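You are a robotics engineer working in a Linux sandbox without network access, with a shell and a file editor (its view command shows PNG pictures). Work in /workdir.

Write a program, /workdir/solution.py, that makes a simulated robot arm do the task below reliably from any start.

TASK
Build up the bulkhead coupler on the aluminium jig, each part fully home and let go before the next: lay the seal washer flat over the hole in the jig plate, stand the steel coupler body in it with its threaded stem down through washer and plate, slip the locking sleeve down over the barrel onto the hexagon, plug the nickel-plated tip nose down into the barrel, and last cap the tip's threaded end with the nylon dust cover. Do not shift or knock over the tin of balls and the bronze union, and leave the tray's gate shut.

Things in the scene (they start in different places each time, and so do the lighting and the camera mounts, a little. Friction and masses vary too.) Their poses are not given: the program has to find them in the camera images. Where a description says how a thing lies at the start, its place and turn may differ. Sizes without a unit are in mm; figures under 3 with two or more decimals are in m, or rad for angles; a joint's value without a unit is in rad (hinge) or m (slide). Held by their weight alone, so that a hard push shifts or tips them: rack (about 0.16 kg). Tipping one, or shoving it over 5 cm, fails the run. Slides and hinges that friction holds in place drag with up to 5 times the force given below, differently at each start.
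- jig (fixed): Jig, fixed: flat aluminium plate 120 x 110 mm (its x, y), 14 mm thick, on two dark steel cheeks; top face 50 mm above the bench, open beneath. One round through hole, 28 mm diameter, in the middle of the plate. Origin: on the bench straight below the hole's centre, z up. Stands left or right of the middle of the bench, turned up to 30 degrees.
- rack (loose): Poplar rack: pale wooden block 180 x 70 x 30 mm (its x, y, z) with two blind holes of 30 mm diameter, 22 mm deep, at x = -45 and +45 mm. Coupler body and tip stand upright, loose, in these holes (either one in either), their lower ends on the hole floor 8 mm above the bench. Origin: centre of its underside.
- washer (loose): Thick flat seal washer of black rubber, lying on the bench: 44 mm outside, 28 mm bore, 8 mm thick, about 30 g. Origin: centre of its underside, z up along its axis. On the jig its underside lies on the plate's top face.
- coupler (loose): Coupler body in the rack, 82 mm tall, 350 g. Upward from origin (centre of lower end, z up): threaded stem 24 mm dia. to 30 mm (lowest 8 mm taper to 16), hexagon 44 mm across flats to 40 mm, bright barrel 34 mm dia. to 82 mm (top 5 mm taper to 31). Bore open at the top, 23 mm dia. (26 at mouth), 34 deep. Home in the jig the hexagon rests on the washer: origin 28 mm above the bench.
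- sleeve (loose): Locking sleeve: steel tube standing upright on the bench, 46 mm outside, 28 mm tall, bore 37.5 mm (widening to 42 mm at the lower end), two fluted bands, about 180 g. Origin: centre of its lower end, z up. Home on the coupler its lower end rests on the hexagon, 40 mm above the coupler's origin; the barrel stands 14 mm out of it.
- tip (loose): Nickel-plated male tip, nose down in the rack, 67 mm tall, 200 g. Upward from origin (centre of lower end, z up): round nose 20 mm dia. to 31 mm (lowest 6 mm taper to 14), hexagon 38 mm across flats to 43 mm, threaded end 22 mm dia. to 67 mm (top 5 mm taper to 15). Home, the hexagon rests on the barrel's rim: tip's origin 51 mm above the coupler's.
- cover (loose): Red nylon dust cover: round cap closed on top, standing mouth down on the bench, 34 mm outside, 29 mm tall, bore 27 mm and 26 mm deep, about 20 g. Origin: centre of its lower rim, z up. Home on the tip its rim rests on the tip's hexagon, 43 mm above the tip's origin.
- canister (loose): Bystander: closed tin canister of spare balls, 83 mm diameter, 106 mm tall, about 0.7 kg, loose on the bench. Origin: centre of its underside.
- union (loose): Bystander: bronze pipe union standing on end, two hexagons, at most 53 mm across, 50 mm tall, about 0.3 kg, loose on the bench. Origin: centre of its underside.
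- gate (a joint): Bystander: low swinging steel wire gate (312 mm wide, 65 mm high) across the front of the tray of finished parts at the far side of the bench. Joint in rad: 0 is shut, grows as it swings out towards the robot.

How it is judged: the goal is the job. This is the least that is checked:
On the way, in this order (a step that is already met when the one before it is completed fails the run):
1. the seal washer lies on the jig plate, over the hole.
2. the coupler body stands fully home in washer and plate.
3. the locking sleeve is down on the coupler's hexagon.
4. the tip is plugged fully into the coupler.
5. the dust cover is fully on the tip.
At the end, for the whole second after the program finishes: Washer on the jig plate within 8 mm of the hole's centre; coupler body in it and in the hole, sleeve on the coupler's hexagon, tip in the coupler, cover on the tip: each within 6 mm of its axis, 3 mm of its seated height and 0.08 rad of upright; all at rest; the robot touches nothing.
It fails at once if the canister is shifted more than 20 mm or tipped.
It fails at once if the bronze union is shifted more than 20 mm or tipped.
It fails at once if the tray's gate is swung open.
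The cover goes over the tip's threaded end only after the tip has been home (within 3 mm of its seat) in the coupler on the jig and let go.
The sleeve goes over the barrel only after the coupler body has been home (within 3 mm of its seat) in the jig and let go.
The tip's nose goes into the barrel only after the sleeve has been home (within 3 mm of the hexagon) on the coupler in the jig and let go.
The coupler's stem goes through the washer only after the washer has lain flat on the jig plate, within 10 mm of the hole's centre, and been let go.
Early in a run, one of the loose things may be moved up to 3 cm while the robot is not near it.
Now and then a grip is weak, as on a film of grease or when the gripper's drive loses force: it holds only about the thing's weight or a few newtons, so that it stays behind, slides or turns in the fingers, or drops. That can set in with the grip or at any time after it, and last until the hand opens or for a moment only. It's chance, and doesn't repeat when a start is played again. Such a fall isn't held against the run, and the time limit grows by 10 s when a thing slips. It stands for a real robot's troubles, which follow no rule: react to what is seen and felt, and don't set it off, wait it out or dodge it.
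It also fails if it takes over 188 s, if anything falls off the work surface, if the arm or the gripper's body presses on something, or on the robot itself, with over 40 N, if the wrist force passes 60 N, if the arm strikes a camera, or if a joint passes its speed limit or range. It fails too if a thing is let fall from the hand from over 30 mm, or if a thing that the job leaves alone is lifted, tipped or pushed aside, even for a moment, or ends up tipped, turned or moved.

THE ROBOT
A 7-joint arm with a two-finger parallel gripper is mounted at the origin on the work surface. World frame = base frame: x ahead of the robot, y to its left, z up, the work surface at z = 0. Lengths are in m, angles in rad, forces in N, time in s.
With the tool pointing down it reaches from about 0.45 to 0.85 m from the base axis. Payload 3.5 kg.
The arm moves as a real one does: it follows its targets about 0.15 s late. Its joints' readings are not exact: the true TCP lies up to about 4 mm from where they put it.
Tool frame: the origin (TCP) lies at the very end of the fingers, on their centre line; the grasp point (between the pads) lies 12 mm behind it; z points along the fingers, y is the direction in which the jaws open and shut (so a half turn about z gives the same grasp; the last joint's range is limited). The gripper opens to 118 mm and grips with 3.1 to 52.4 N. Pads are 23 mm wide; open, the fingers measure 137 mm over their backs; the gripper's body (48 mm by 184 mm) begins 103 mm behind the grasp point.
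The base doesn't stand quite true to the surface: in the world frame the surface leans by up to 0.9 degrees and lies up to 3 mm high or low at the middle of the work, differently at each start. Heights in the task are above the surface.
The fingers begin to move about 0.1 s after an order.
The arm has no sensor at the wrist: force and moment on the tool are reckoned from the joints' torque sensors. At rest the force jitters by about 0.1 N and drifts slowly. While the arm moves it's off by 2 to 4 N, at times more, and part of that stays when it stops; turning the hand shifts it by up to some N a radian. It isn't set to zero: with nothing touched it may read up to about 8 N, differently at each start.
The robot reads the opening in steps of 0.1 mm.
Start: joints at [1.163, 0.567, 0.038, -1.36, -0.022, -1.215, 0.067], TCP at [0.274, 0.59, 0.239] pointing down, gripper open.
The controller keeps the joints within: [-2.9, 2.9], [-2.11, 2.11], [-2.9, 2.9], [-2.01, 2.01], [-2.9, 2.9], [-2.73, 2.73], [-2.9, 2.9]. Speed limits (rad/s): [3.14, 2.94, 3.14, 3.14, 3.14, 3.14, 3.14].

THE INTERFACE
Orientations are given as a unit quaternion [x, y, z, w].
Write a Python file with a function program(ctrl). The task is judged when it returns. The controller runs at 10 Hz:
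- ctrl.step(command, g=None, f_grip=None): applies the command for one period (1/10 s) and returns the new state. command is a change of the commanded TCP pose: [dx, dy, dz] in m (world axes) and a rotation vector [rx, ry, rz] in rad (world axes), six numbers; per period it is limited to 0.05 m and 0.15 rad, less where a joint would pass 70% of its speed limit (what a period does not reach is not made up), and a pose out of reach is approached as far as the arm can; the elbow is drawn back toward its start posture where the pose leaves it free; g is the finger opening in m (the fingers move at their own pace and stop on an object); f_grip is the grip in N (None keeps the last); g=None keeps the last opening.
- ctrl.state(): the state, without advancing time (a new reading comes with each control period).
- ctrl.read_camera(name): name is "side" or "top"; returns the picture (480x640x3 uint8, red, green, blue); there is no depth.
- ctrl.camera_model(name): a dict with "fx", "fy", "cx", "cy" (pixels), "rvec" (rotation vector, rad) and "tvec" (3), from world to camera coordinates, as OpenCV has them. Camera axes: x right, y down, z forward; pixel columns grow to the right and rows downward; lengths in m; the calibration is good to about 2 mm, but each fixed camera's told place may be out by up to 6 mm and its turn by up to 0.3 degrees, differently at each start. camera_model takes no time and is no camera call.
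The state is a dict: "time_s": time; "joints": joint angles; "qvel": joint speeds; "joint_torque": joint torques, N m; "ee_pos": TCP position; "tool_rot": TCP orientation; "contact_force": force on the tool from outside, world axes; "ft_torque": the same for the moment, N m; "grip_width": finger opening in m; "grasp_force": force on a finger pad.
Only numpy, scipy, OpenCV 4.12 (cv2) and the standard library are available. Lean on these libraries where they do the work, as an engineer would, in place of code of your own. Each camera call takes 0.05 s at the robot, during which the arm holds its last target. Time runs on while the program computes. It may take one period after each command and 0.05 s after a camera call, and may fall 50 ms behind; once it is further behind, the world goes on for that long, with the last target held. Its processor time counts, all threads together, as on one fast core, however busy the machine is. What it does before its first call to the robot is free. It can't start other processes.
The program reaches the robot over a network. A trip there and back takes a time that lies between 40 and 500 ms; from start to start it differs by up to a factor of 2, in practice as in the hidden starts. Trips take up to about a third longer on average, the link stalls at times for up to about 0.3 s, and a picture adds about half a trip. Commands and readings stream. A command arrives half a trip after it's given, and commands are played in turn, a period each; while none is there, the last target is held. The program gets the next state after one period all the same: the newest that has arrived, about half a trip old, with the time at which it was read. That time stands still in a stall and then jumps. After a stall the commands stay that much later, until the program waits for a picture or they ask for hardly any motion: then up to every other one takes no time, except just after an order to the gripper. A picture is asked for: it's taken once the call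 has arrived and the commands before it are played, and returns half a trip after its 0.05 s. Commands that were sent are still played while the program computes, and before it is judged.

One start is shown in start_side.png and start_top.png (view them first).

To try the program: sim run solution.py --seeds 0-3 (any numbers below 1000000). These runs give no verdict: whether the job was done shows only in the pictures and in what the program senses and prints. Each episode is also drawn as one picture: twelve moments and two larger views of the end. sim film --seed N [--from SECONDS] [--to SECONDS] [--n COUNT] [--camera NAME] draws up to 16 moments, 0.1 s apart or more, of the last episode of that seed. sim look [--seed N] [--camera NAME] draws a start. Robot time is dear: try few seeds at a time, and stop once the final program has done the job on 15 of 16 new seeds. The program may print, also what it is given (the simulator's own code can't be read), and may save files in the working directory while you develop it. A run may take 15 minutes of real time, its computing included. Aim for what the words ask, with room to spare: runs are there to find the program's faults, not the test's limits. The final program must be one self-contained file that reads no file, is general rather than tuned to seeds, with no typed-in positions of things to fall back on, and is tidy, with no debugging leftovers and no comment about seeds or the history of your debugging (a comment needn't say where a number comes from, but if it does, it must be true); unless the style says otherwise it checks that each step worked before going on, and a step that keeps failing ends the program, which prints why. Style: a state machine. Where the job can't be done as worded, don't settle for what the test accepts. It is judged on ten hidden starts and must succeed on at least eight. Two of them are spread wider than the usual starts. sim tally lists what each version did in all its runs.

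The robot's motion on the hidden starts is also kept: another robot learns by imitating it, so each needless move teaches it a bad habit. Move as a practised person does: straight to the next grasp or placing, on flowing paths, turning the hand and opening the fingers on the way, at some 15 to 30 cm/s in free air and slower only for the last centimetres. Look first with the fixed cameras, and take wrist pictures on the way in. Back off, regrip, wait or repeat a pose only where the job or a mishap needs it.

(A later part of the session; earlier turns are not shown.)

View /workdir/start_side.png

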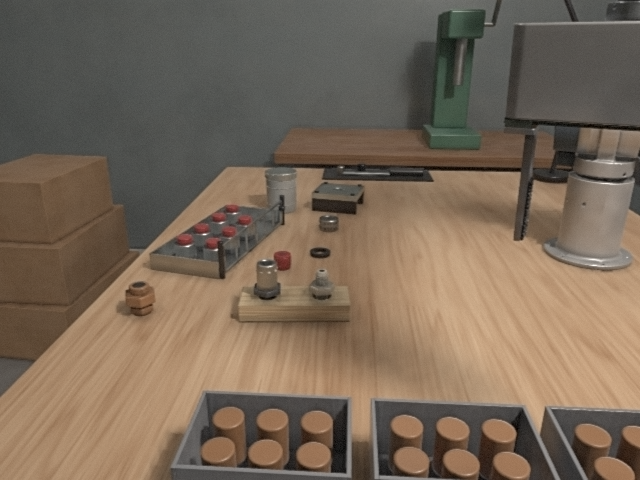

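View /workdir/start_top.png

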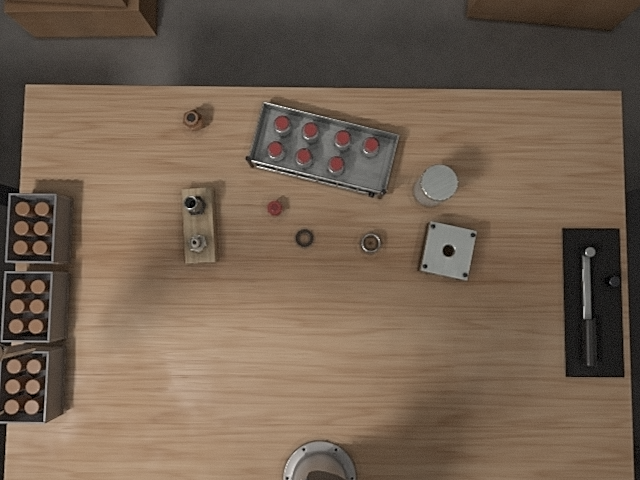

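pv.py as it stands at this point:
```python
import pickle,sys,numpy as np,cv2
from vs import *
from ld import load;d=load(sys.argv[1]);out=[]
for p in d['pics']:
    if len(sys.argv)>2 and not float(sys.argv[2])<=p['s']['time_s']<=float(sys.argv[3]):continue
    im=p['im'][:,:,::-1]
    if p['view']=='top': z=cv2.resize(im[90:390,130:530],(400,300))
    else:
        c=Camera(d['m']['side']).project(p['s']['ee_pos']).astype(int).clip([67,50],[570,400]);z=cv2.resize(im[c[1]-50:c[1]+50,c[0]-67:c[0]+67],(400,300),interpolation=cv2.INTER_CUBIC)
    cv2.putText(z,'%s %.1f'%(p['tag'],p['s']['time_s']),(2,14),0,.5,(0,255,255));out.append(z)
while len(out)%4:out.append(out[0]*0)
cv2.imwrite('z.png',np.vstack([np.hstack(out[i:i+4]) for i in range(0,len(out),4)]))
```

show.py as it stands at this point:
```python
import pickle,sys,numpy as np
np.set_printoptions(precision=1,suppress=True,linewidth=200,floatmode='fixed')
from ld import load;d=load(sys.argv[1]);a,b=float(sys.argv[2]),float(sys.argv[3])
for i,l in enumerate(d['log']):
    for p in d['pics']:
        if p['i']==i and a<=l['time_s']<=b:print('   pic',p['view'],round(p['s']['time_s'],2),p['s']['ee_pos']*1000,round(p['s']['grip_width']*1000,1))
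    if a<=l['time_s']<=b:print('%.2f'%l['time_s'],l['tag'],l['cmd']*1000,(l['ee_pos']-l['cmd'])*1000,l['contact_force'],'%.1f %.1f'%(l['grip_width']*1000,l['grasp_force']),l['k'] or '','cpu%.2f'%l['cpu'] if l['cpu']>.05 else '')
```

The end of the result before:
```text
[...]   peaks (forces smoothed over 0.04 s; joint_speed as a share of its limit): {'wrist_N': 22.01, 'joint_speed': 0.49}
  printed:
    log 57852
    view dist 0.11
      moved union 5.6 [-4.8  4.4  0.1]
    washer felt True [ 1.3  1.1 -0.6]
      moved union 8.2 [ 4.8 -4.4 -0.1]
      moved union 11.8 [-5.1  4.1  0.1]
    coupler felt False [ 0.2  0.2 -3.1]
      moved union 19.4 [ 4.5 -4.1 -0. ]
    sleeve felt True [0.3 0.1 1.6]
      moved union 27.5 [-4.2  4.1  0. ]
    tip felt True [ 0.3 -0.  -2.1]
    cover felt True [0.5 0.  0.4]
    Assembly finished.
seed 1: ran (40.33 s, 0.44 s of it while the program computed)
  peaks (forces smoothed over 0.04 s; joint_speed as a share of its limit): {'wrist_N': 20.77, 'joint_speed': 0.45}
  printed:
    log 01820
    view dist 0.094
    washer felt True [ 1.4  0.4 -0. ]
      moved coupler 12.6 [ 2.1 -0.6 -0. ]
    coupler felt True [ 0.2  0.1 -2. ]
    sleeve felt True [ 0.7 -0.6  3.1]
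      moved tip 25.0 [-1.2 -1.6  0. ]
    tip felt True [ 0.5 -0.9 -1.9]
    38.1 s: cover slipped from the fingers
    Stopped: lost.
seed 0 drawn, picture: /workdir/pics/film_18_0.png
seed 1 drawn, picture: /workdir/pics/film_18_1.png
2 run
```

```bash
cd /workdir; python3 pv.py 57852; cp z.png z0.png; python3 pv.py 01820 3 60;  python3 show.py 57852 3.3 23; python3 show.py 01820 35 42
```

View /workdir/z0.png

View /workdir/z.png

```text
   pic side 3.5 [431.3  49.0  82.0] 73.9
   pic top 3.77 [432.8  49.4  81.6] 73.9
3.96 approach:washer [433.2  46.5  78.6] [-0.1  2.8  2.9] [-3.1  2.5 -4.1] 73.9 0.0  cpu0.15
4.04 approach:washer [433.1  38.1  70.7] [ 0.3 11.2 10.8] [-3.0  2.9 -3.9] 73.9 0.0  
4.14 approach:washer [432.9  22.3  59.6] [ 0.8 27.4 20.2] [-3.1  2.5 -3.5] 73.9 0.0  
4.24 approach:washer [432.7   1.4  47.9] [ 1.7 46.1 26.6] [-2.2  3.6 -3.1] 73.9 0.0  
4.36 approach:washer [432.6 -14.0  38.8] [ 3.0 48.2 25.5] [-2.9  3.4 -5.7] 73.9 0.0  
4.46 approach:washer [432.5 -23.0  30.6] [ 3.7 39.4 22.7] [-1.6  2.9 -4.4] 73.9 0.0  
4.56 approach:washer [432.4 -25.7  22.8] [ 3.7 24.4 20.1] [-2.0  2.9 -4.3] 73.9 0.0  
4.65 approach:washer [432.4 -25.7  15.8] [ 3.7 12.8 19.0] [-2.9  2.2 -4.4] 73.9 0.0  
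4.76 approach:washer [432.4 -25.6  11.3] [ 3.8  5.7 14.8] [-2.3  2.3 -4.7] 73.9 0.0  
4.84 approach:washer [432.4 -25.6   9.1] [ 3.9  4.0 11.2] [-2.5  2.8 -4.0] 73.9 0.0  
4.95 approach:washer [432.4 -25.6   7.9] [3.9 2.8 6.3] [-2.5  3.2 -5.0] 73.9 0.0  
5.03 approach:washer [432.4 -25.6   7.3] [3.6 1.9 4.0] [-2.4  2.7 -4.6] 73.9 0.0  
5.16 approach:washer [432.4 -25.6   7.3] [1.9 1.2 1.6] [-3.1  2.3 -4.5] 73.9 0.0  
5.25 approach:washer [432.4 -25.6   7.3] [1.3 0.9 0.7] [-3.0  1.9 -4.1] 73.9 0.0  
5.35 grasp:washer [432.4 -25.6   7.3] [0.9 0.7 0.3] [-2.6  2.7 -3.9] 73.9 0.0 {'g': np.float64(0.033999999999999996), 'f_grip': 10.0} 
   pic top 5.56 [432.9 -25.2   7.4] 63.0
   pic side 5.78 [432.7 -25.3   7.4] 42.6
5.88 carry:washer [432.4 -25.6  10.8] [ 0.4  0.2 -3.4] [-2.4  2.7 -2.9] 42.6 10.0 {'g': np.float64(0.033999999999999996), 'f_grip': 25.0} cpu0.07
5.97 carry:washer [432.4 -25.5  21.0] [  0.3   0.0 -13.7] [-2.5  2.2 -4.4] 42.0 25.0  
6.08 carry:washer [433.1 -23.0  37.9] [ -0.4  -4.6 -29.7] [-2.3  3.4 -6.0] 42.0 25.0  
6.17 carry:washer [435.9 -13.1  58.6] [ -5.9 -15.8 -46.8] [-1.9  2.9 -6.4] 42.0 25.0  
6.28 carry:washer [441.2   6.0  75.6] [-13.3 -32.8 -49.0] [-2.7  2.2 -6.9] 42.0 25.0  
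6.38 carry:washer [448.1  30.8  85.7] [-16.8 -51.1 -40.5] [-1.9  1.7 -4.9] 42.0 25.0  
6.47 carry:washer [455.4  57.2  90.0] [-19.8 -65.2 -27.9] [-2.8  2.2 -4.1] 42.0 25.0  
6.57 carry:washer [462.7  83.4  89.7] [-21.3 -73.0 -14.4] [-3.2  1.5 -4.9] 42.0 25.0  
6.68 carry:washer [468.5 104.2  86.7] [-18.5 -64.8  -0.7] [-2.1  3.1 -4.7] 42.0 25.0  
6.78 carry:washer [472.5 118.6  82.5] [-14.6 -52.9   7.8] [-3.5  2.4 -4.3] 42.0 25.0  
6.88 carry:washer [475.1 127.9  77.7] [-11.1 -40.3  11.9] [-2.1  4.1 -4.6] 42.0 25.0  
6.97 carry:washer [476.2 131.9  72.0] [ -7.4 -30.9  15.7] [-3.0  3.0 -4.0] 42.0 25.0  
7.08 insert:washer [476.2 132.0  67.0] [ -3.3 -16.8  16.1] [-2.2  2.8 -4.6] 42.0 25.0 {'g': np.float64(0.033999999999999996), 'f_grip': 10.0} 
7.18 insert:washer [476.2 132.0  62.3] [-3.2 -6.4 14.3] [-2.6  3.9 -4.1] 42.6 10.0  
7.28 insert:washer [476.2 132.0  62.0] [-1.9 -1.5  9.1] [-1.5  3.0 -5.1] 42.6 10.0  
7.38 insert:washer [476.2 132.1  59.8] [0.2 2.0 6.5] [-1.8  2.1 -5.0] 42.6 10.0  
7.48 insert:washer [476.2 132.1  58.6] [2.0 2.9 5.3] [-1.5  2.0 -5.1] 42.6 10.0  
7.58 insert:washer [476.2 132.1  57.4] [2.8 2.9 4.6] [-0.9  2.7 -4.8] 42.6 10.0  
7.68 insert:washer [476.2 132.1  56.2] [1.6 1.9 3.6] [-1.1  3.1 -4.8] 42.6 10.0  
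7.78 insert:washer [476.2 132.1  55.0] [1.2 1.3 3.5] [-2.1  6.5 11.4] 42.6 10.0  
7.88 insert:washer [476.2 132.1  58.5] [ 1.3  1.1 -1.1] [-2.5  5.6 10.9] 42.7 10.0  
7.98 release:washer [476.2 132.1  58.5] [ 1.3  0.8 -2.5] [-1.8  5.0 10.8] 42.8 10.0 {'g': np.float64(0.062), 'f_grip': None} 
   pic top 8.21 [476.1 132.2  55.9] 56.2
   pic side 8.43 [476.2 132.2  57.7] 62.0
8.53 approach:coupler [476.2 132.1  62.5] [ 0.1  0.1 -4.3] [-1.3  3.1 -4.4] 62.0 0.0  cpu0.07
8.63 approach:coupler [476.2 131.8  73.0] [  0.1   0.3 -14.6] [-1.4  2.9 -5.0] 62.0 0.0  
8.73 approach:coupler [476.8 123.0  81.3] [  0.1   8.3 -20.9] [-1.2  3.2 -5.0] 62.0 0.0  
8.82 approach:coupler [478.0 104.2  88.5] [ -3.4  26.9 -23.4] [-1.7  3.9 -5.7] 62.0 0.0  
8.93 approach:coupler [479.9  77.3  95.0] [ -6.5  50.5 -21.6] [-2.3  4.1 -4.4] 62.0 0.0 {'g': np.float64(0.064), 'f_grip': None} 
9.03 approach:coupler [481.8  48.0 100.3] [ -6.0  67.6 -17.1] [-3.4  2.8 -4.4] 62.0 0.0  
9.12 approach:coupler [483.8  18.5 104.5] [ -4.6  77.8 -14.0] [-2.7  3.7 -4.1] 63.6 0.0  
9.22 approach:coupler [485.8 -11.0 108.0] [ -3.0  83.1 -11.1] [-2.8  3.0 -4.2] 63.9 0.0  
9.33 approach:coupler [487.8 -40.6 110.9] [-2.3 77.4 -7.6] [-1.3  4.0 -4.4] 63.9 0.0  
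9.43 approach:coupler [489.8 -70.3 113.3] [-4.7 74.9 -6.1] [-3.9  2.7 -4.8] 64.1 0.0  
9.53 approach:coupler [ 491.8 -100.0  115.3] [-5.8 74.3 -4.9] [-1.3  2.7 -4.9] 64.1 0.0  
9.62 approach:coupler [ 493.8 -129.7  116.9] [-6.0 77.6 -4.0] [-1.6  2.0 -4.1] 64.1 0.0  
9.73 approach:coupler [ 495.8 -159.4  118.1] [-6.7 81.5 -3.2] [-1.9  2.9 -4.9] 64.1 0.0  
9.82 approach:coupler [ 497.8 -189.2  118.7] [-6.8 86.9 -1.8] [-1.5  3.2 -4.0] 64.1 0.0  
9.93 approach:coupler [ 499.8 -218.9  118.8] [-6.3 85.2  1.2] [-3.1  2.8 -3.6] 64.1 0.0  
10.02 approach:coupler [ 501.8 -248.7  118.2] [-6.3 90.2  4.1] [-3.8  3.0 -4.9] 64.1 0.0  
10.12 approach:coupler [ 503.8 -278.3  116.6] [-6.2 87.6  6.8] [-1.0  5.1 -4.2] 64.1 0.0  
10.21 approach:coupler [ 505.5 -303.7  113.8] [-6.4 88.3  9.7] [-2.7  3.0 -5.1] 64.1 0.0  
10.33 approach:coupler [ 506.7 -321.3  110.3] [-5.2 68.7 12.6] [-1.8  3.2 -4.2] 64.1 0.0  
10.43 approach:coupler [ 507.4 -332.8  105.8] [-4.4 53.9 15.6] [-1.7  3.5 -4.2] 64.1 0.0  
10.53 approach:coupler [ 507.8 -337.8   99.3] [-3.6 32.4 19.1] [-2.6  2.7 -4.6] 64.1 0.0  
10.63 approach:coupler [ 507.8 -337.7   92.3] [-2.9 14.7 22.3] [-1.5  2.1 -3.7] 64.1 0.0  
10.73 approach:coupler [ 507.7 -337.6   85.3] [-3.1  4.6 24.3] [-2.1  2.2 -3.3] 64.1 0.0  
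10.83 approach:coupler [ 507.7 -337.6   78.3] [-2.2  1.2 23.7] [-2.8  2.7 -3.0] 64.1 0.0  
10.93 approach:coupler [ 507.7 -337.5   71.3] [ 1.9 -0.8 23.7] [-2.8  3.1 -4.5] 64.1 0.0  
11.03 approach:coupler [ 507.7 -337.4   64.3] [ 3.2 -1.1 23.1] [-2.0  2.8 -4.5] 64.1 0.0  
11.13 approach:coupler [ 507.7 -337.4   59.6] [ 2.0 -0.4 19.6] [-2.8  2.0 -4.5] 64.1 0.0  
11.23 approach:coupler [ 507.7 -337.4   57.3] [ 1.2 -0.2 14.1] [-2.9  2.6 -5.0] 64.1 0.0  
11.32 approach:coupler [ 507.7 -337.4   57.3] [0.7 0.0 7.9] [-3.7  2.1 -5.4] 64.1 0.0  
11.43 approach:coupler [ 507.7 -337.4   57.3] [0.3 0.1 2.7] [-3.0  2.9 -5.2] 64.1 0.0  
11.53 grasp:coupler [ 507.7 -337.4   57.3] [0.1 0.2 0.4] [-3.0  2.8 -4.8] 64.1 0.0 {'g': np.float64(0.024), 'f_grip': 10.0} 
   pic top 11.78 [ 506.8 -336.7   54.5] 49.7
   pic side 12.0 [ 507.3 -336.9   56.3] 33.8
12.09 carry:coupler [ 507.7 -337.4   61.1] [-0.2  0.4 -4.4] [-1.6  2.9 -8.6] 33.8 9.9 {'g': np.float64(0.024), 'f_grip': 25.0} cpu0.07
12.20 carry:coupler [ 507.7 -337.4   71.4] [ -0.1   0.3 -14.3] [-1.8  3.1 -9.0] 33.5 24.9  
12.30 carry:coupler [ 507.7 -337.4   82.9] [  0.6  -0.3 -23.8] [-2.7  3.6 -9.6] 33.5 24.9  
12.40 carry:coupler [ 507.4 -333.0   92.0] [  0.4  -4.5 -27.3] [-2.9  3.1 -9.1] 33.5 24.9  
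12.49 carry:coupler [ 506.4 -318.3   99.4] [ -1.1 -17.8 -26.3] [-1.2  3.1 -8.3] 33.5 24.9  
12.61 carry:coupler [ 504.9 -295.3  106.2] [  0.1 -39.2 -20.6] [-1.8  3.4 -8.7] 33.5 24.9  
12.69 carry:coupler [ 503.1 -267.4  112.2] [  4.3 -64.4 -17.2] [-1.6  0.7 -7.7] 33.5 24.9  
12.80 carry:coupler [ 501.2 -239.0  117.0] [  5.5 -74.1 -13.7] [-1.0  2.3 -8.3] 33.5 24.9  
12.89 carry:coupler [ 499.3 -210.5  121.1] [  4.8 -77.8 -12.1] [-2.1  1.1 -7.7] 33.5 24.9  
13.00 carry:coupler [ 497.5 -182.0  124.6] [  5.6 -75.1  -9.4] [-1.3  1.9 -7.2] 33.5 24.9  
13.10 carry:coupler [ 495.6 -153.3  127.6] [  6.4 -74.4  -7.8] [-1.8  3.0 -8.1] 33.5 24.9  
13.20 carry:coupler [ 493.7 -124.7  130.3] [  6.9 -73.4  -6.7] [-2.4  1.8 -7.2] 33.5 24.9  
13.31 carry:coupler [491.8 -96.0 132.6] [  7.0 -70.2  -5.6] [-3.0  1.4 -8.2] 33.5 24.9  
13.38 carry:coupler [490.0 -67.3 134.5] [  7.3 -77.5  -5.3] [-2.7  2.3 -8.1] 33.5 24.9  
13.50 carry:coupler [488.1 -38.6 136.1] [  6.7 -72.9  -3.9] [-3.0  3.0 -7.3] 33.5 24.9  
13.61 carry:coupler [486.2  -9.8 137.3] [  6.3 -70.9  -2.7] [-1.9  2.0 -7.7] 33.5 24.9  
13.70 carry:coupler [484.3  18.9 138.1] [  6.4 -74.7  -1.9] [-2.0  1.4 -8.1] 33.5 24.9  
13.80 carry:coupler [482.4  47.7 138.3] [  6.2 -75.5  -0.7] [-1.7  1.9 -7.2] 33.5 24.9  
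13.91 carry:coupler [480.6  76.2 137.8] [  5.9 -72.9   1.0] [-3.0  2.5 -7.0] 33.5 24.9  
14.01 carry:coupler [479.0  99.5 136.3] [  5.3 -67.7   3.1] [-2.1  2.8 -7.7] 33.5 24.9  
14.10 carry:coupler [478.0 115.9 134.1] [  4.1 -58.7   5.4] [-2.5  2.9 -6.9] 33.5 24.9  
14.20 carry:coupler [477.2 126.9 131.2] [  1.4 -44.9   8.4] [-2.5  2.8 -7.8] 33.5 24.9  
14.31 carry:coupler [476.9 132.0 126.4] [ -2.1 -29.4  12.1] [-2.8  3.2 -7.4] 33.5 24.9  
14.40 insert:coupler [476.9 132.0 121.4] [ -3.3 -16.3  14.7] [-2.3  1.7 -7.3] 33.5 24.9 {'g': np.float64(0.024), 'f_grip': 10.0} 
14.50 insert:coupler [476.9 132.0 116.4] [-1.8 -6.4 15.6] [-2.2  2.9 -6.8] 33.8 9.9  
14.60 insert:coupler [476.9 132.0 116.4] [-0.4 -2.5 10.1] [-2.7  2.2 -7.8] 33.8 9.9  
14.71 insert:coupler [476.9 132.0 116.4] [ 2.1 -0.6  5.0] [-2.6  2.4 -8.5] 33.8 9.9  
14.80 insert:coupler [476.9 132.0 111.4] [3.1 0.5 7.5] [-2.4  2.3 -8.4] 33.8 9.9  
14.90 insert:coupler [476.9 132.0 106.4] [ 2.4  0.6 11.3] [-2.3  2.0 -7.8] 33.8 9.9  
14.99 insert:coupler [476.9 132.1 101.4] [ 1.7  0.7 14.3] [-2.0  2.5 -7.3] 33.8 9.9  
15.11 insert:coupler [476.8 132.1  96.4] [ 0.7  1.6 13.8] [-2.6  2.3 -7.0] 33.8 9.9  
15.21 insert:coupler [476.8 132.1  91.4] [ 0.0  2.2 13.3] [-3.0  1.9 -6.6] 33.8 9.9  
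15.30 insert:coupler [476.8 132.1  86.7] [-0.1  1.8 13.3] [-2.3  1.8 -7.1] 33.8 9.9  
15.41 insert:coupler [476.8 132.1  84.3] [ 0.1  1.1 10.2] [-2.8  1.9 -7.5] 33.8 9.9  
15.50 insert:coupler [476.8 132.1  83.1] [0.1 0.7 7.0] [-3.0  1.9 -7.6] 33.8 9.9  
15.59 insert:coupler [476.8 132.1  81.9] [0.0 0.4 4.6] [-2.5  1.8 -7.8] 33.8 9.9  
15.69 insert:coupler [476.8 132.1  80.7] [0.0 0.2 3.5] [-1.8  2.6 -7.9] 33.8 9.9  
15.81 insert:coupler [476.8 132.1  79.5] [0.1 0.3 3.3] [-2.0  2.8 -7.8] 33.8 9.9  
15.90 insert:coupler [476.8 132.1  78.4] [0.2 0.3 3.4] [-2.3  3.3 -7.7] 33.8 9.9  
16.01 insert:coupler [476.8 132.1  78.4] [0.2 0.3 2.0] [-2.4  3.9 -7.4] 33.8 9.9  
16.11 insert:coupler [476.8 132.1  78.4] [0.2 0.2 0.9] [-2.3  3.3 -3.3] 33.7 9.9  
16.20 release:coupler [476.8 132.1  78.4] [0.4 0.1 0.6] [-3.0  4.3  2.3] 33.7 9.9 {'g': np.float64(0.052000000000000005), 'f_grip': None} 
   pic top 16.4 [477.7 132.2  78.9] 41.5
   pic side 16.66 [477.6 132.2  78.6] 52.0
16.74 approach:sleeve [476.8 132.1  82.0] [ 0.3  0.1 -3.6] [-2.1  3.2 -4.9] 52.0 0.0  cpu0.06
16.86 approach:sleeve [476.8 132.1  92.7] [  0.0   0.0 -14.5] [-1.8  3.3 -5.1] 52.0 0.0  
16.93 approach:sleeve [476.8 132.1 110.2] [  0.0   0.0 -31.9] [-1.7  3.3 -5.0] 52.0 0.0  
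17.05 approach:sleeve [476.8 131.8 128.4] [ -4.3   0.2 -46.7] [-2.0  3.4 -5.5] 52.0 0.0  
17.16 approach:sleeve [477.3 125.2 140.0] [ -4.0   7.3 -43.3] [-2.4  3.0 -5.3] 52.0 0.0  
17.26 approach:sleeve [478.5 109.2 144.4] [ -4.0  23.0 -30.0] [-2.4  2.4 -5.4] 52.0 0.0 {'g': np.float64(0.076), 'f_grip': None} 
17.36 approach:sleeve [480.3  85.4 141.2] [ -5.2  44.2 -12.0] [-2.6  2.7 -5.0] 52.0 0.0  
17.46 approach:sleeve [482.3  58.5 132.6] [-5.9 61.9  5.9] [-3.3  2.5 -4.6] 63.0 0.0  
17.55 approach:sleeve [484.3  32.4 121.6] [-4.3 71.2 19.9] [-3.1  3.1 -5.7] 74.1 0.0  
17.65 approach:sleeve [486.2   7.0 109.0] [-2.5 72.6 31.2] [-2.9  2.8 -5.5] 75.8 0.0  
17.76 approach:sleeve [488.1 -17.9  95.3] [-1.3 67.9 37.1] [-3.4  4.4 -4.0] 76.0 0.0  
17.86 approach:sleeve [489.9 -41.9  80.5] [-1.2 64.0 40.8] [-2.3  4.3 -5.1] 76.0 0.0  
17.94 approach:sleeve [491.3 -61.7  67.1] [-1.3 60.9 43.7] [-1.5  2.9 -3.6] 76.0 0.0  
18.05 approach:sleeve [492.3 -75.0  56.7] [-0.3 47.6 38.9] [-1.2  3.4 -3.3] 76.0 0.0  
18.15 approach:sleeve [493.0 -83.5  48.7] [ 0.4 33.8 32.8] [-1.8  2.8 -4.8] 76.0 0.0  
18.23 approach:sleeve [493.3 -87.6  41.9] [ 0.8 22.8 29.1] [-3.3  1.4 -4.9] 76.0 0.0  
18.35 approach:sleeve [493.3 -87.6  34.9] [ 1.7  8.1 24.3] [-2.1  1.0 -4.8] 76.0 0.0  
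18.38 approach:sleeve [493.3 -87.6  27.9] [ 1.9  6.0 28.9] [-2.2  1.7 -3.9] 76.0 0.0  
18.54 approach:sleeve [493.2 -87.6  20.9] [ 1.2  0.1 21.4] [-1.6  2.3 -3.0] 76.0 0.0  
18.66 approach:sleeve [493.2 -87.5  14.7] [ 0.7  0.1 21.0] [-2.1  2.8 -4.1] 76.0 0.0  
18.73 approach:sleeve [493.2 -87.5  11.6] [ 0.9  0.2 20.1] [-2.9  2.9 -4.1] 76.0 0.0  
18.86 approach:sleeve [493.2 -87.5  10.9] [ 0.6  0.4 12.2] [-2.1  2.6 -4.1] 76.0 0.0  
18.94 approach:sleeve [493.2 -87.5  10.9] [0.2 0.4 6.6] [-1.1  1.7 -4.4] 76.0 0.0  
19.05 approach:sleeve [493.2 -87.5  10.9] [-0.1  0.3  1.9] [-0.9  1.5 -4.6] 76.0 0.0  
19.16 grasp:sleeve [493.2 -87.5  10.9] [0.0 0.2 0.4] [-1.3  2.0 -4.3] 76.0 0.0 {'g': np.float64(0.036), 'f_grip': 10.0} 
   pic top 19.44 [493.5 -87.4  11.1] 61.6
   pic side 19.65 [493.6 -87.4  11.1] 45.7
19.74 carry:sleeve [493.2 -87.5  14.7] [ 0.4  0.1 -3.6] [-1.2  2.1 -4.2] 45.7 10.0 {'g': np.float64(0.036), 'f_grip': 25.0} cpu0.05
19.86 carry:sleeve [493.2 -86.5  26.1] [  0.5  -0.9 -15.0] [-0.9  2.3 -4.0] 45.3 25.0  
19.94 carry:sleeve [492.4 -76.7  42.3] [  1.2 -10.7 -31.2] [-1.0  2.4 -4.3] 45.3 25.0  
20.03 carry:sleeve [491.1 -58.6  61.8] [  0.2 -27.4 -48.5] [-1.3  1.9 -7.5] 45.3 25.0  
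20.15 carry:sleeve [489.4 -36.7  81.1] [ -1.3 -44.5 -54.3] [-2.2  1.9 -7.5] 45.3 25.0  
20.25 carry:sleeve [487.7 -13.5  99.0] [  0.9 -56.9 -53.6] [-2.0  1.3 -7.6] 45.3 25.0  
20.35 carry:sleeve [485.9  10.6 115.5] [  2.2 -62.5 -50.9] [-2.5  0.9 -6.7] 45.3 25.0  
20.46 carry:sleeve [484.1  35.6 130.7] [  2.7 -63.6 -45.8] [-1.6  2.1 -7.2] 45.3 25.0  
20.56 carry:sleeve [482.1  61.7 144.0] [  3.0 -66.2 -41.7] [-1.2  2.0 -6.6] 45.3 25.0  
20.65 carry:sleeve [480.2  88.1 154.0] [  3.4 -70.4 -36.9] [-1.1  1.9 -7.1] 45.3 25.0  
20.76 carry:sleeve [478.5 109.9 157.3] [  3.0 -64.8 -24.5] [-2.8  2.2 -5.3] 45.3 25.0  
20.86 carry:sleeve [477.4 125.0 152.3] [  2.3 -54.0  -7.6] [-2.3  1.6 -5.5] 45.3 25.0  
20.96 carry:sleeve [477.0 130.8 142.2] [  1.0 -35.9   9.9] [-1.7  3.1 -5.4] 45.3 25.0  
21.04 carry:sleeve [476.9 131.6 134.6] [  0.0 -21.4  19.3] [-2.1  2.9 -5.8] 45.3 25.0  
21.14 insert:sleeve [476.9 131.6 129.6] [ -1.9 -10.8  22.1] [-3.2  2.6 -4.9] 45.3 25.0 {'g': np.float64(0.036), 'f_grip': 10.0} 
21.25 insert:sleeve [476.9 131.6 124.6] [ 2.0 -4.2 19.1] [-2.3  2.9 -4.9] 45.7 10.0  
21.35 insert:sleeve [476.9 131.6 124.6] [ 2.8 -1.6 11.2] [-2.6  3.2 -4.8] 45.7 10.0  
21.46 insert:sleeve [476.9 131.6 124.6] [ 1.2 -0.4  4.3] [-2.4  4.3 -6.3] 45.7 10.0  
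21.54 insert:sleeve [476.9 131.7 119.6] [0.6 0.1 6.5] [-2.2  3.8 -6.4] 45.7 10.0  
21.66 insert:sleeve [476.9 131.7 114.6] [ 0.5  0.5 10.5] [-2.0  3.7 -6.4] 45.7 10.0  
21.76 insert:sleeve [476.9 131.7 109.6] [ 0.6  1.1 13.3] [-1.6  4.2 -5.8] 45.7 10.0  
21.86 insert:sleeve [476.9 131.7 104.6] [ 0.1  1.8 13.5] [-1.8  3.3 -5.7] 45.7 10.0  
21.95 insert:sleeve [476.8 131.7  99.6] [-0.0  1.3 13.7] [-2.1  2.8 -5.3] 45.7 10.0  
22.05 insert:sleeve [476.8 131.8  94.6] [-0.0  0.9 13.5] [-2.7  3.6 -5.1] 45.7 10.0  
22.15 insert:sleeve [476.8 131.8  89.6] [ 0.1  0.6 13.5] [-2.4  3.4 -5.9] 45.7 10.0  
22.15 insert:sleeve [476.8 131.8  84.6] [ 0.1  0.6 18.5] [-2.4  3.4 -5.9] 45.7 10.0  
22.35 insert:sleeve [476.8 131.8  81.4] [ 0.2  0.2 11.8] [-2.2  3.6 -6.0] 45.7 10.0  
22.45 insert:sleeve [476.8 131.8  79.8] [-0.1  0.0 10.3] [-2.0  3.7 -5.8] 45.7 10.0  
22.55 insert:sleeve [476.8 131.8  78.6] [0.4 0.1 9.9] [-2.0  3.3 -5.8] 45.7 10.0  
22.66 insert:sleeve [476.8 131.8  77.4] [0.3 0.2 7.3] [-2.2  2.8 -6.0] 45.7 10.0  
22.75 insert:sleeve [476.8 131.8  76.2] [0.1 0.2 5.5] [-1.6  3.1 -6.8] 45.7 10.0  
22.86 insert:sleeve [476.8 131.8  75.0] [0.1 0.1 5.6] [-5.3  5.0 17.9] 45.7 10.0  
22.95 insert:sleeve [476.8 131.8  80.5] [ 0.3  0.1 -0.3] [-6.4  3.9 17.0] 45.7 10.0  
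35.05 approach:cover [ 570.1 -252.6  169.5] [ -9.1 -38.2  -5.6] [ 1.7 -2.2 -0.7] 40.0 0.0 {'g': np.float64(0.064), 'f_grip': None} 
35.15 approach:cover [ 575.6 -226.0  163.1] [-11.3 -55.9   7.8] [ 0.9 -2.2 -0.3] 40.4 0.0  
35.23 approach:cover [ 581.2 -199.4  154.6] [-11.5 -66.6  18.4] [ 2.0 -2.0 -0.1] 52.7 0.0  
35.35 approach:cover [ 586.6 -173.2  144.9] [-11.6 -63.2  23.1] [ 1.3 -2.3 -1.2] 63.0 0.0  
35.45 approach:cover [ 591.9 -147.3  134.4] [-11.2 -62.7  26.7] [ 0.6 -1.7 -0.7] 63.8 0.0  
35.55 approach:cover [ 597.3 -121.7  123.3] [-10.4 -62.1  31.4] [ 1.5 -1.1 -1.1] 63.9 0.0  
35.64 approach:cover [602.5 -96.4 111.6] [-10.1 -63.7  35.2] [ 2.6 -1.4 -0.3] 64.1 0.0  
35.75 approach:cover [607.7 -71.2  99.4] [ -9.6 -61.5  35.8] [ 1.6 -1.7 -0.3] 64.1 0.0  
35.85 approach:cover [612.9 -46.3  86.6] [ -9.6 -62.0  37.5] [ 2.0 -0.2 -0.7] 64.1 0.0  
35.95 approach:cover [617.9 -21.9  73.3] [ -9.3 -61.5  38.9] [ 1.8 -1.3  0.4] 64.1 0.0  
36.05 approach:cover [622.1  -1.7  61.4] [ -8.1 -56.6  38.3] [ 1.8 -1.4 -0.1] 64.1 0.0  
36.14 approach:cover [625.0  12.2  52.3] [ -6.5 -47.9  35.4] [ 1.9 -1.2 -0.8] 64.1 0.0  
36.25 approach:cover [626.9  21.2  45.3] [ -5.5 -33.1  28.0] [ 1.1 -0.2 -1.1] 64.1 0.0  
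36.35 approach:cover [627.8  25.8  39.1] [ -4.8 -21.0  22.2] [ 2.6 -0.7 -0.7] 64.1 0.0  
36.45 approach:cover [627.7  25.8  32.1] [-3.8 -9.6 18.8] [ 1.6 -1.3 -0.6] 64.1 0.0  
36.55 approach:cover [627.7  25.7  25.1] [-1.5 -2.9 18.2] [ 2.5 -0.9 -2.2] 64.1 0.0  
36.65 approach:cover [627.6  25.7  18.1] [ 0.3 -0.6 18.4] [ 2.2 -1.3 -1.5] 64.1 0.0  
36.74 approach:cover [627.5  25.7  11.9] [ 2.2 -0.2 18.7] [ 2.1 -1.6 -0.5] 64.1 0.0  
36.83 approach:cover [627.5  25.7   8.8] [ 3.9  0.2 15.9] [ 1.8 -1.8 -0.6] 64.1 0.0  
36.95 approach:cover [627.5  25.7   8.1] [2.9 0.5 8.5] [ 2.4 -2.0 -0.2] 64.1 0.0  
37.05 approach:cover [627.5  25.7   8.1] [1.5 0.3 3.6] [ 2.4 -2.1 -0.1] 64.1 0.0  
37.15 grasp:cover [627.5  25.7   8.1] [0.9 0.4 1.6] [ 2.6 -1.5 -0.5] 64.1 0.0 {'g': np.float64(0.024), 'f_grip': 10.0} 
   pic top 37.34 [628.1  26.2   9.2] 51.4
   pic side 37.51 [628.0  26.2   9.1] 33.7
37.61 carry:cover [627.5  25.7  11.8] [ 0.5  0.5 -2.7] [ 2.8 -1.3 -0.7] 33.6 4.2 {'g': np.float64(0.024), 'f_grip': 25.0} 
37.71 carry:cover [627.3  24.7  21.4] [  0.6   1.5 -12.4] [ 2.5 -1.5 -0.8] 33.9 0.5  
37.81 carry:cover [625.4  15.5  32.8] [  2.4  10.8 -23.6] [ 3.5 -1.4 -1.4] 33.9 0.5  
37.91 carry:cover [622.0  -1.0  47.1] [  3.2  27.0 -32.3] [ 2.8  0.7 -2.4] 33.9 0.5  
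38.01 carry:cover [617.4 -23.2  63.7] [  7.2  43.8 -36.3] [ 2.6  0.8 -2.6] 33.8 0.4  
38.11 carry:cover [612.6 -46.6  79.6] [ 11.6  52.6 -36.2] [ 3.0 -0.1 -2.0] 25.8 0.0  
38.21 relocate:cover [612.6 -46.6  79.6] [  8.2  31.7 -19.6] [ 3.1 -0.4 -2.1] 24.3 0.0  
38.31 relocate:cover [612.6 -46.6  79.6] [ 4.6 10.8 -4.6] [ 3.2 -3.2 -1.3] 24.0 0.0  
38.40 relocate:cover [612.6 -46.6  79.6] [2.8 2.4 1.2] [ 3.1 -3.2 -1.3] 24.0 0.0  
38.51 relocate:cover [612.6 -46.6  79.6] [1.2 0.9 1.2] [ 3.1 -2.1 -1.8] 24.0 0.0  
38.61 relocate:cover [612.6 -46.6  79.6] [0.7 0.9 1.1] [ 3.3 -1.6 -1.6] 24.0 0.0
```

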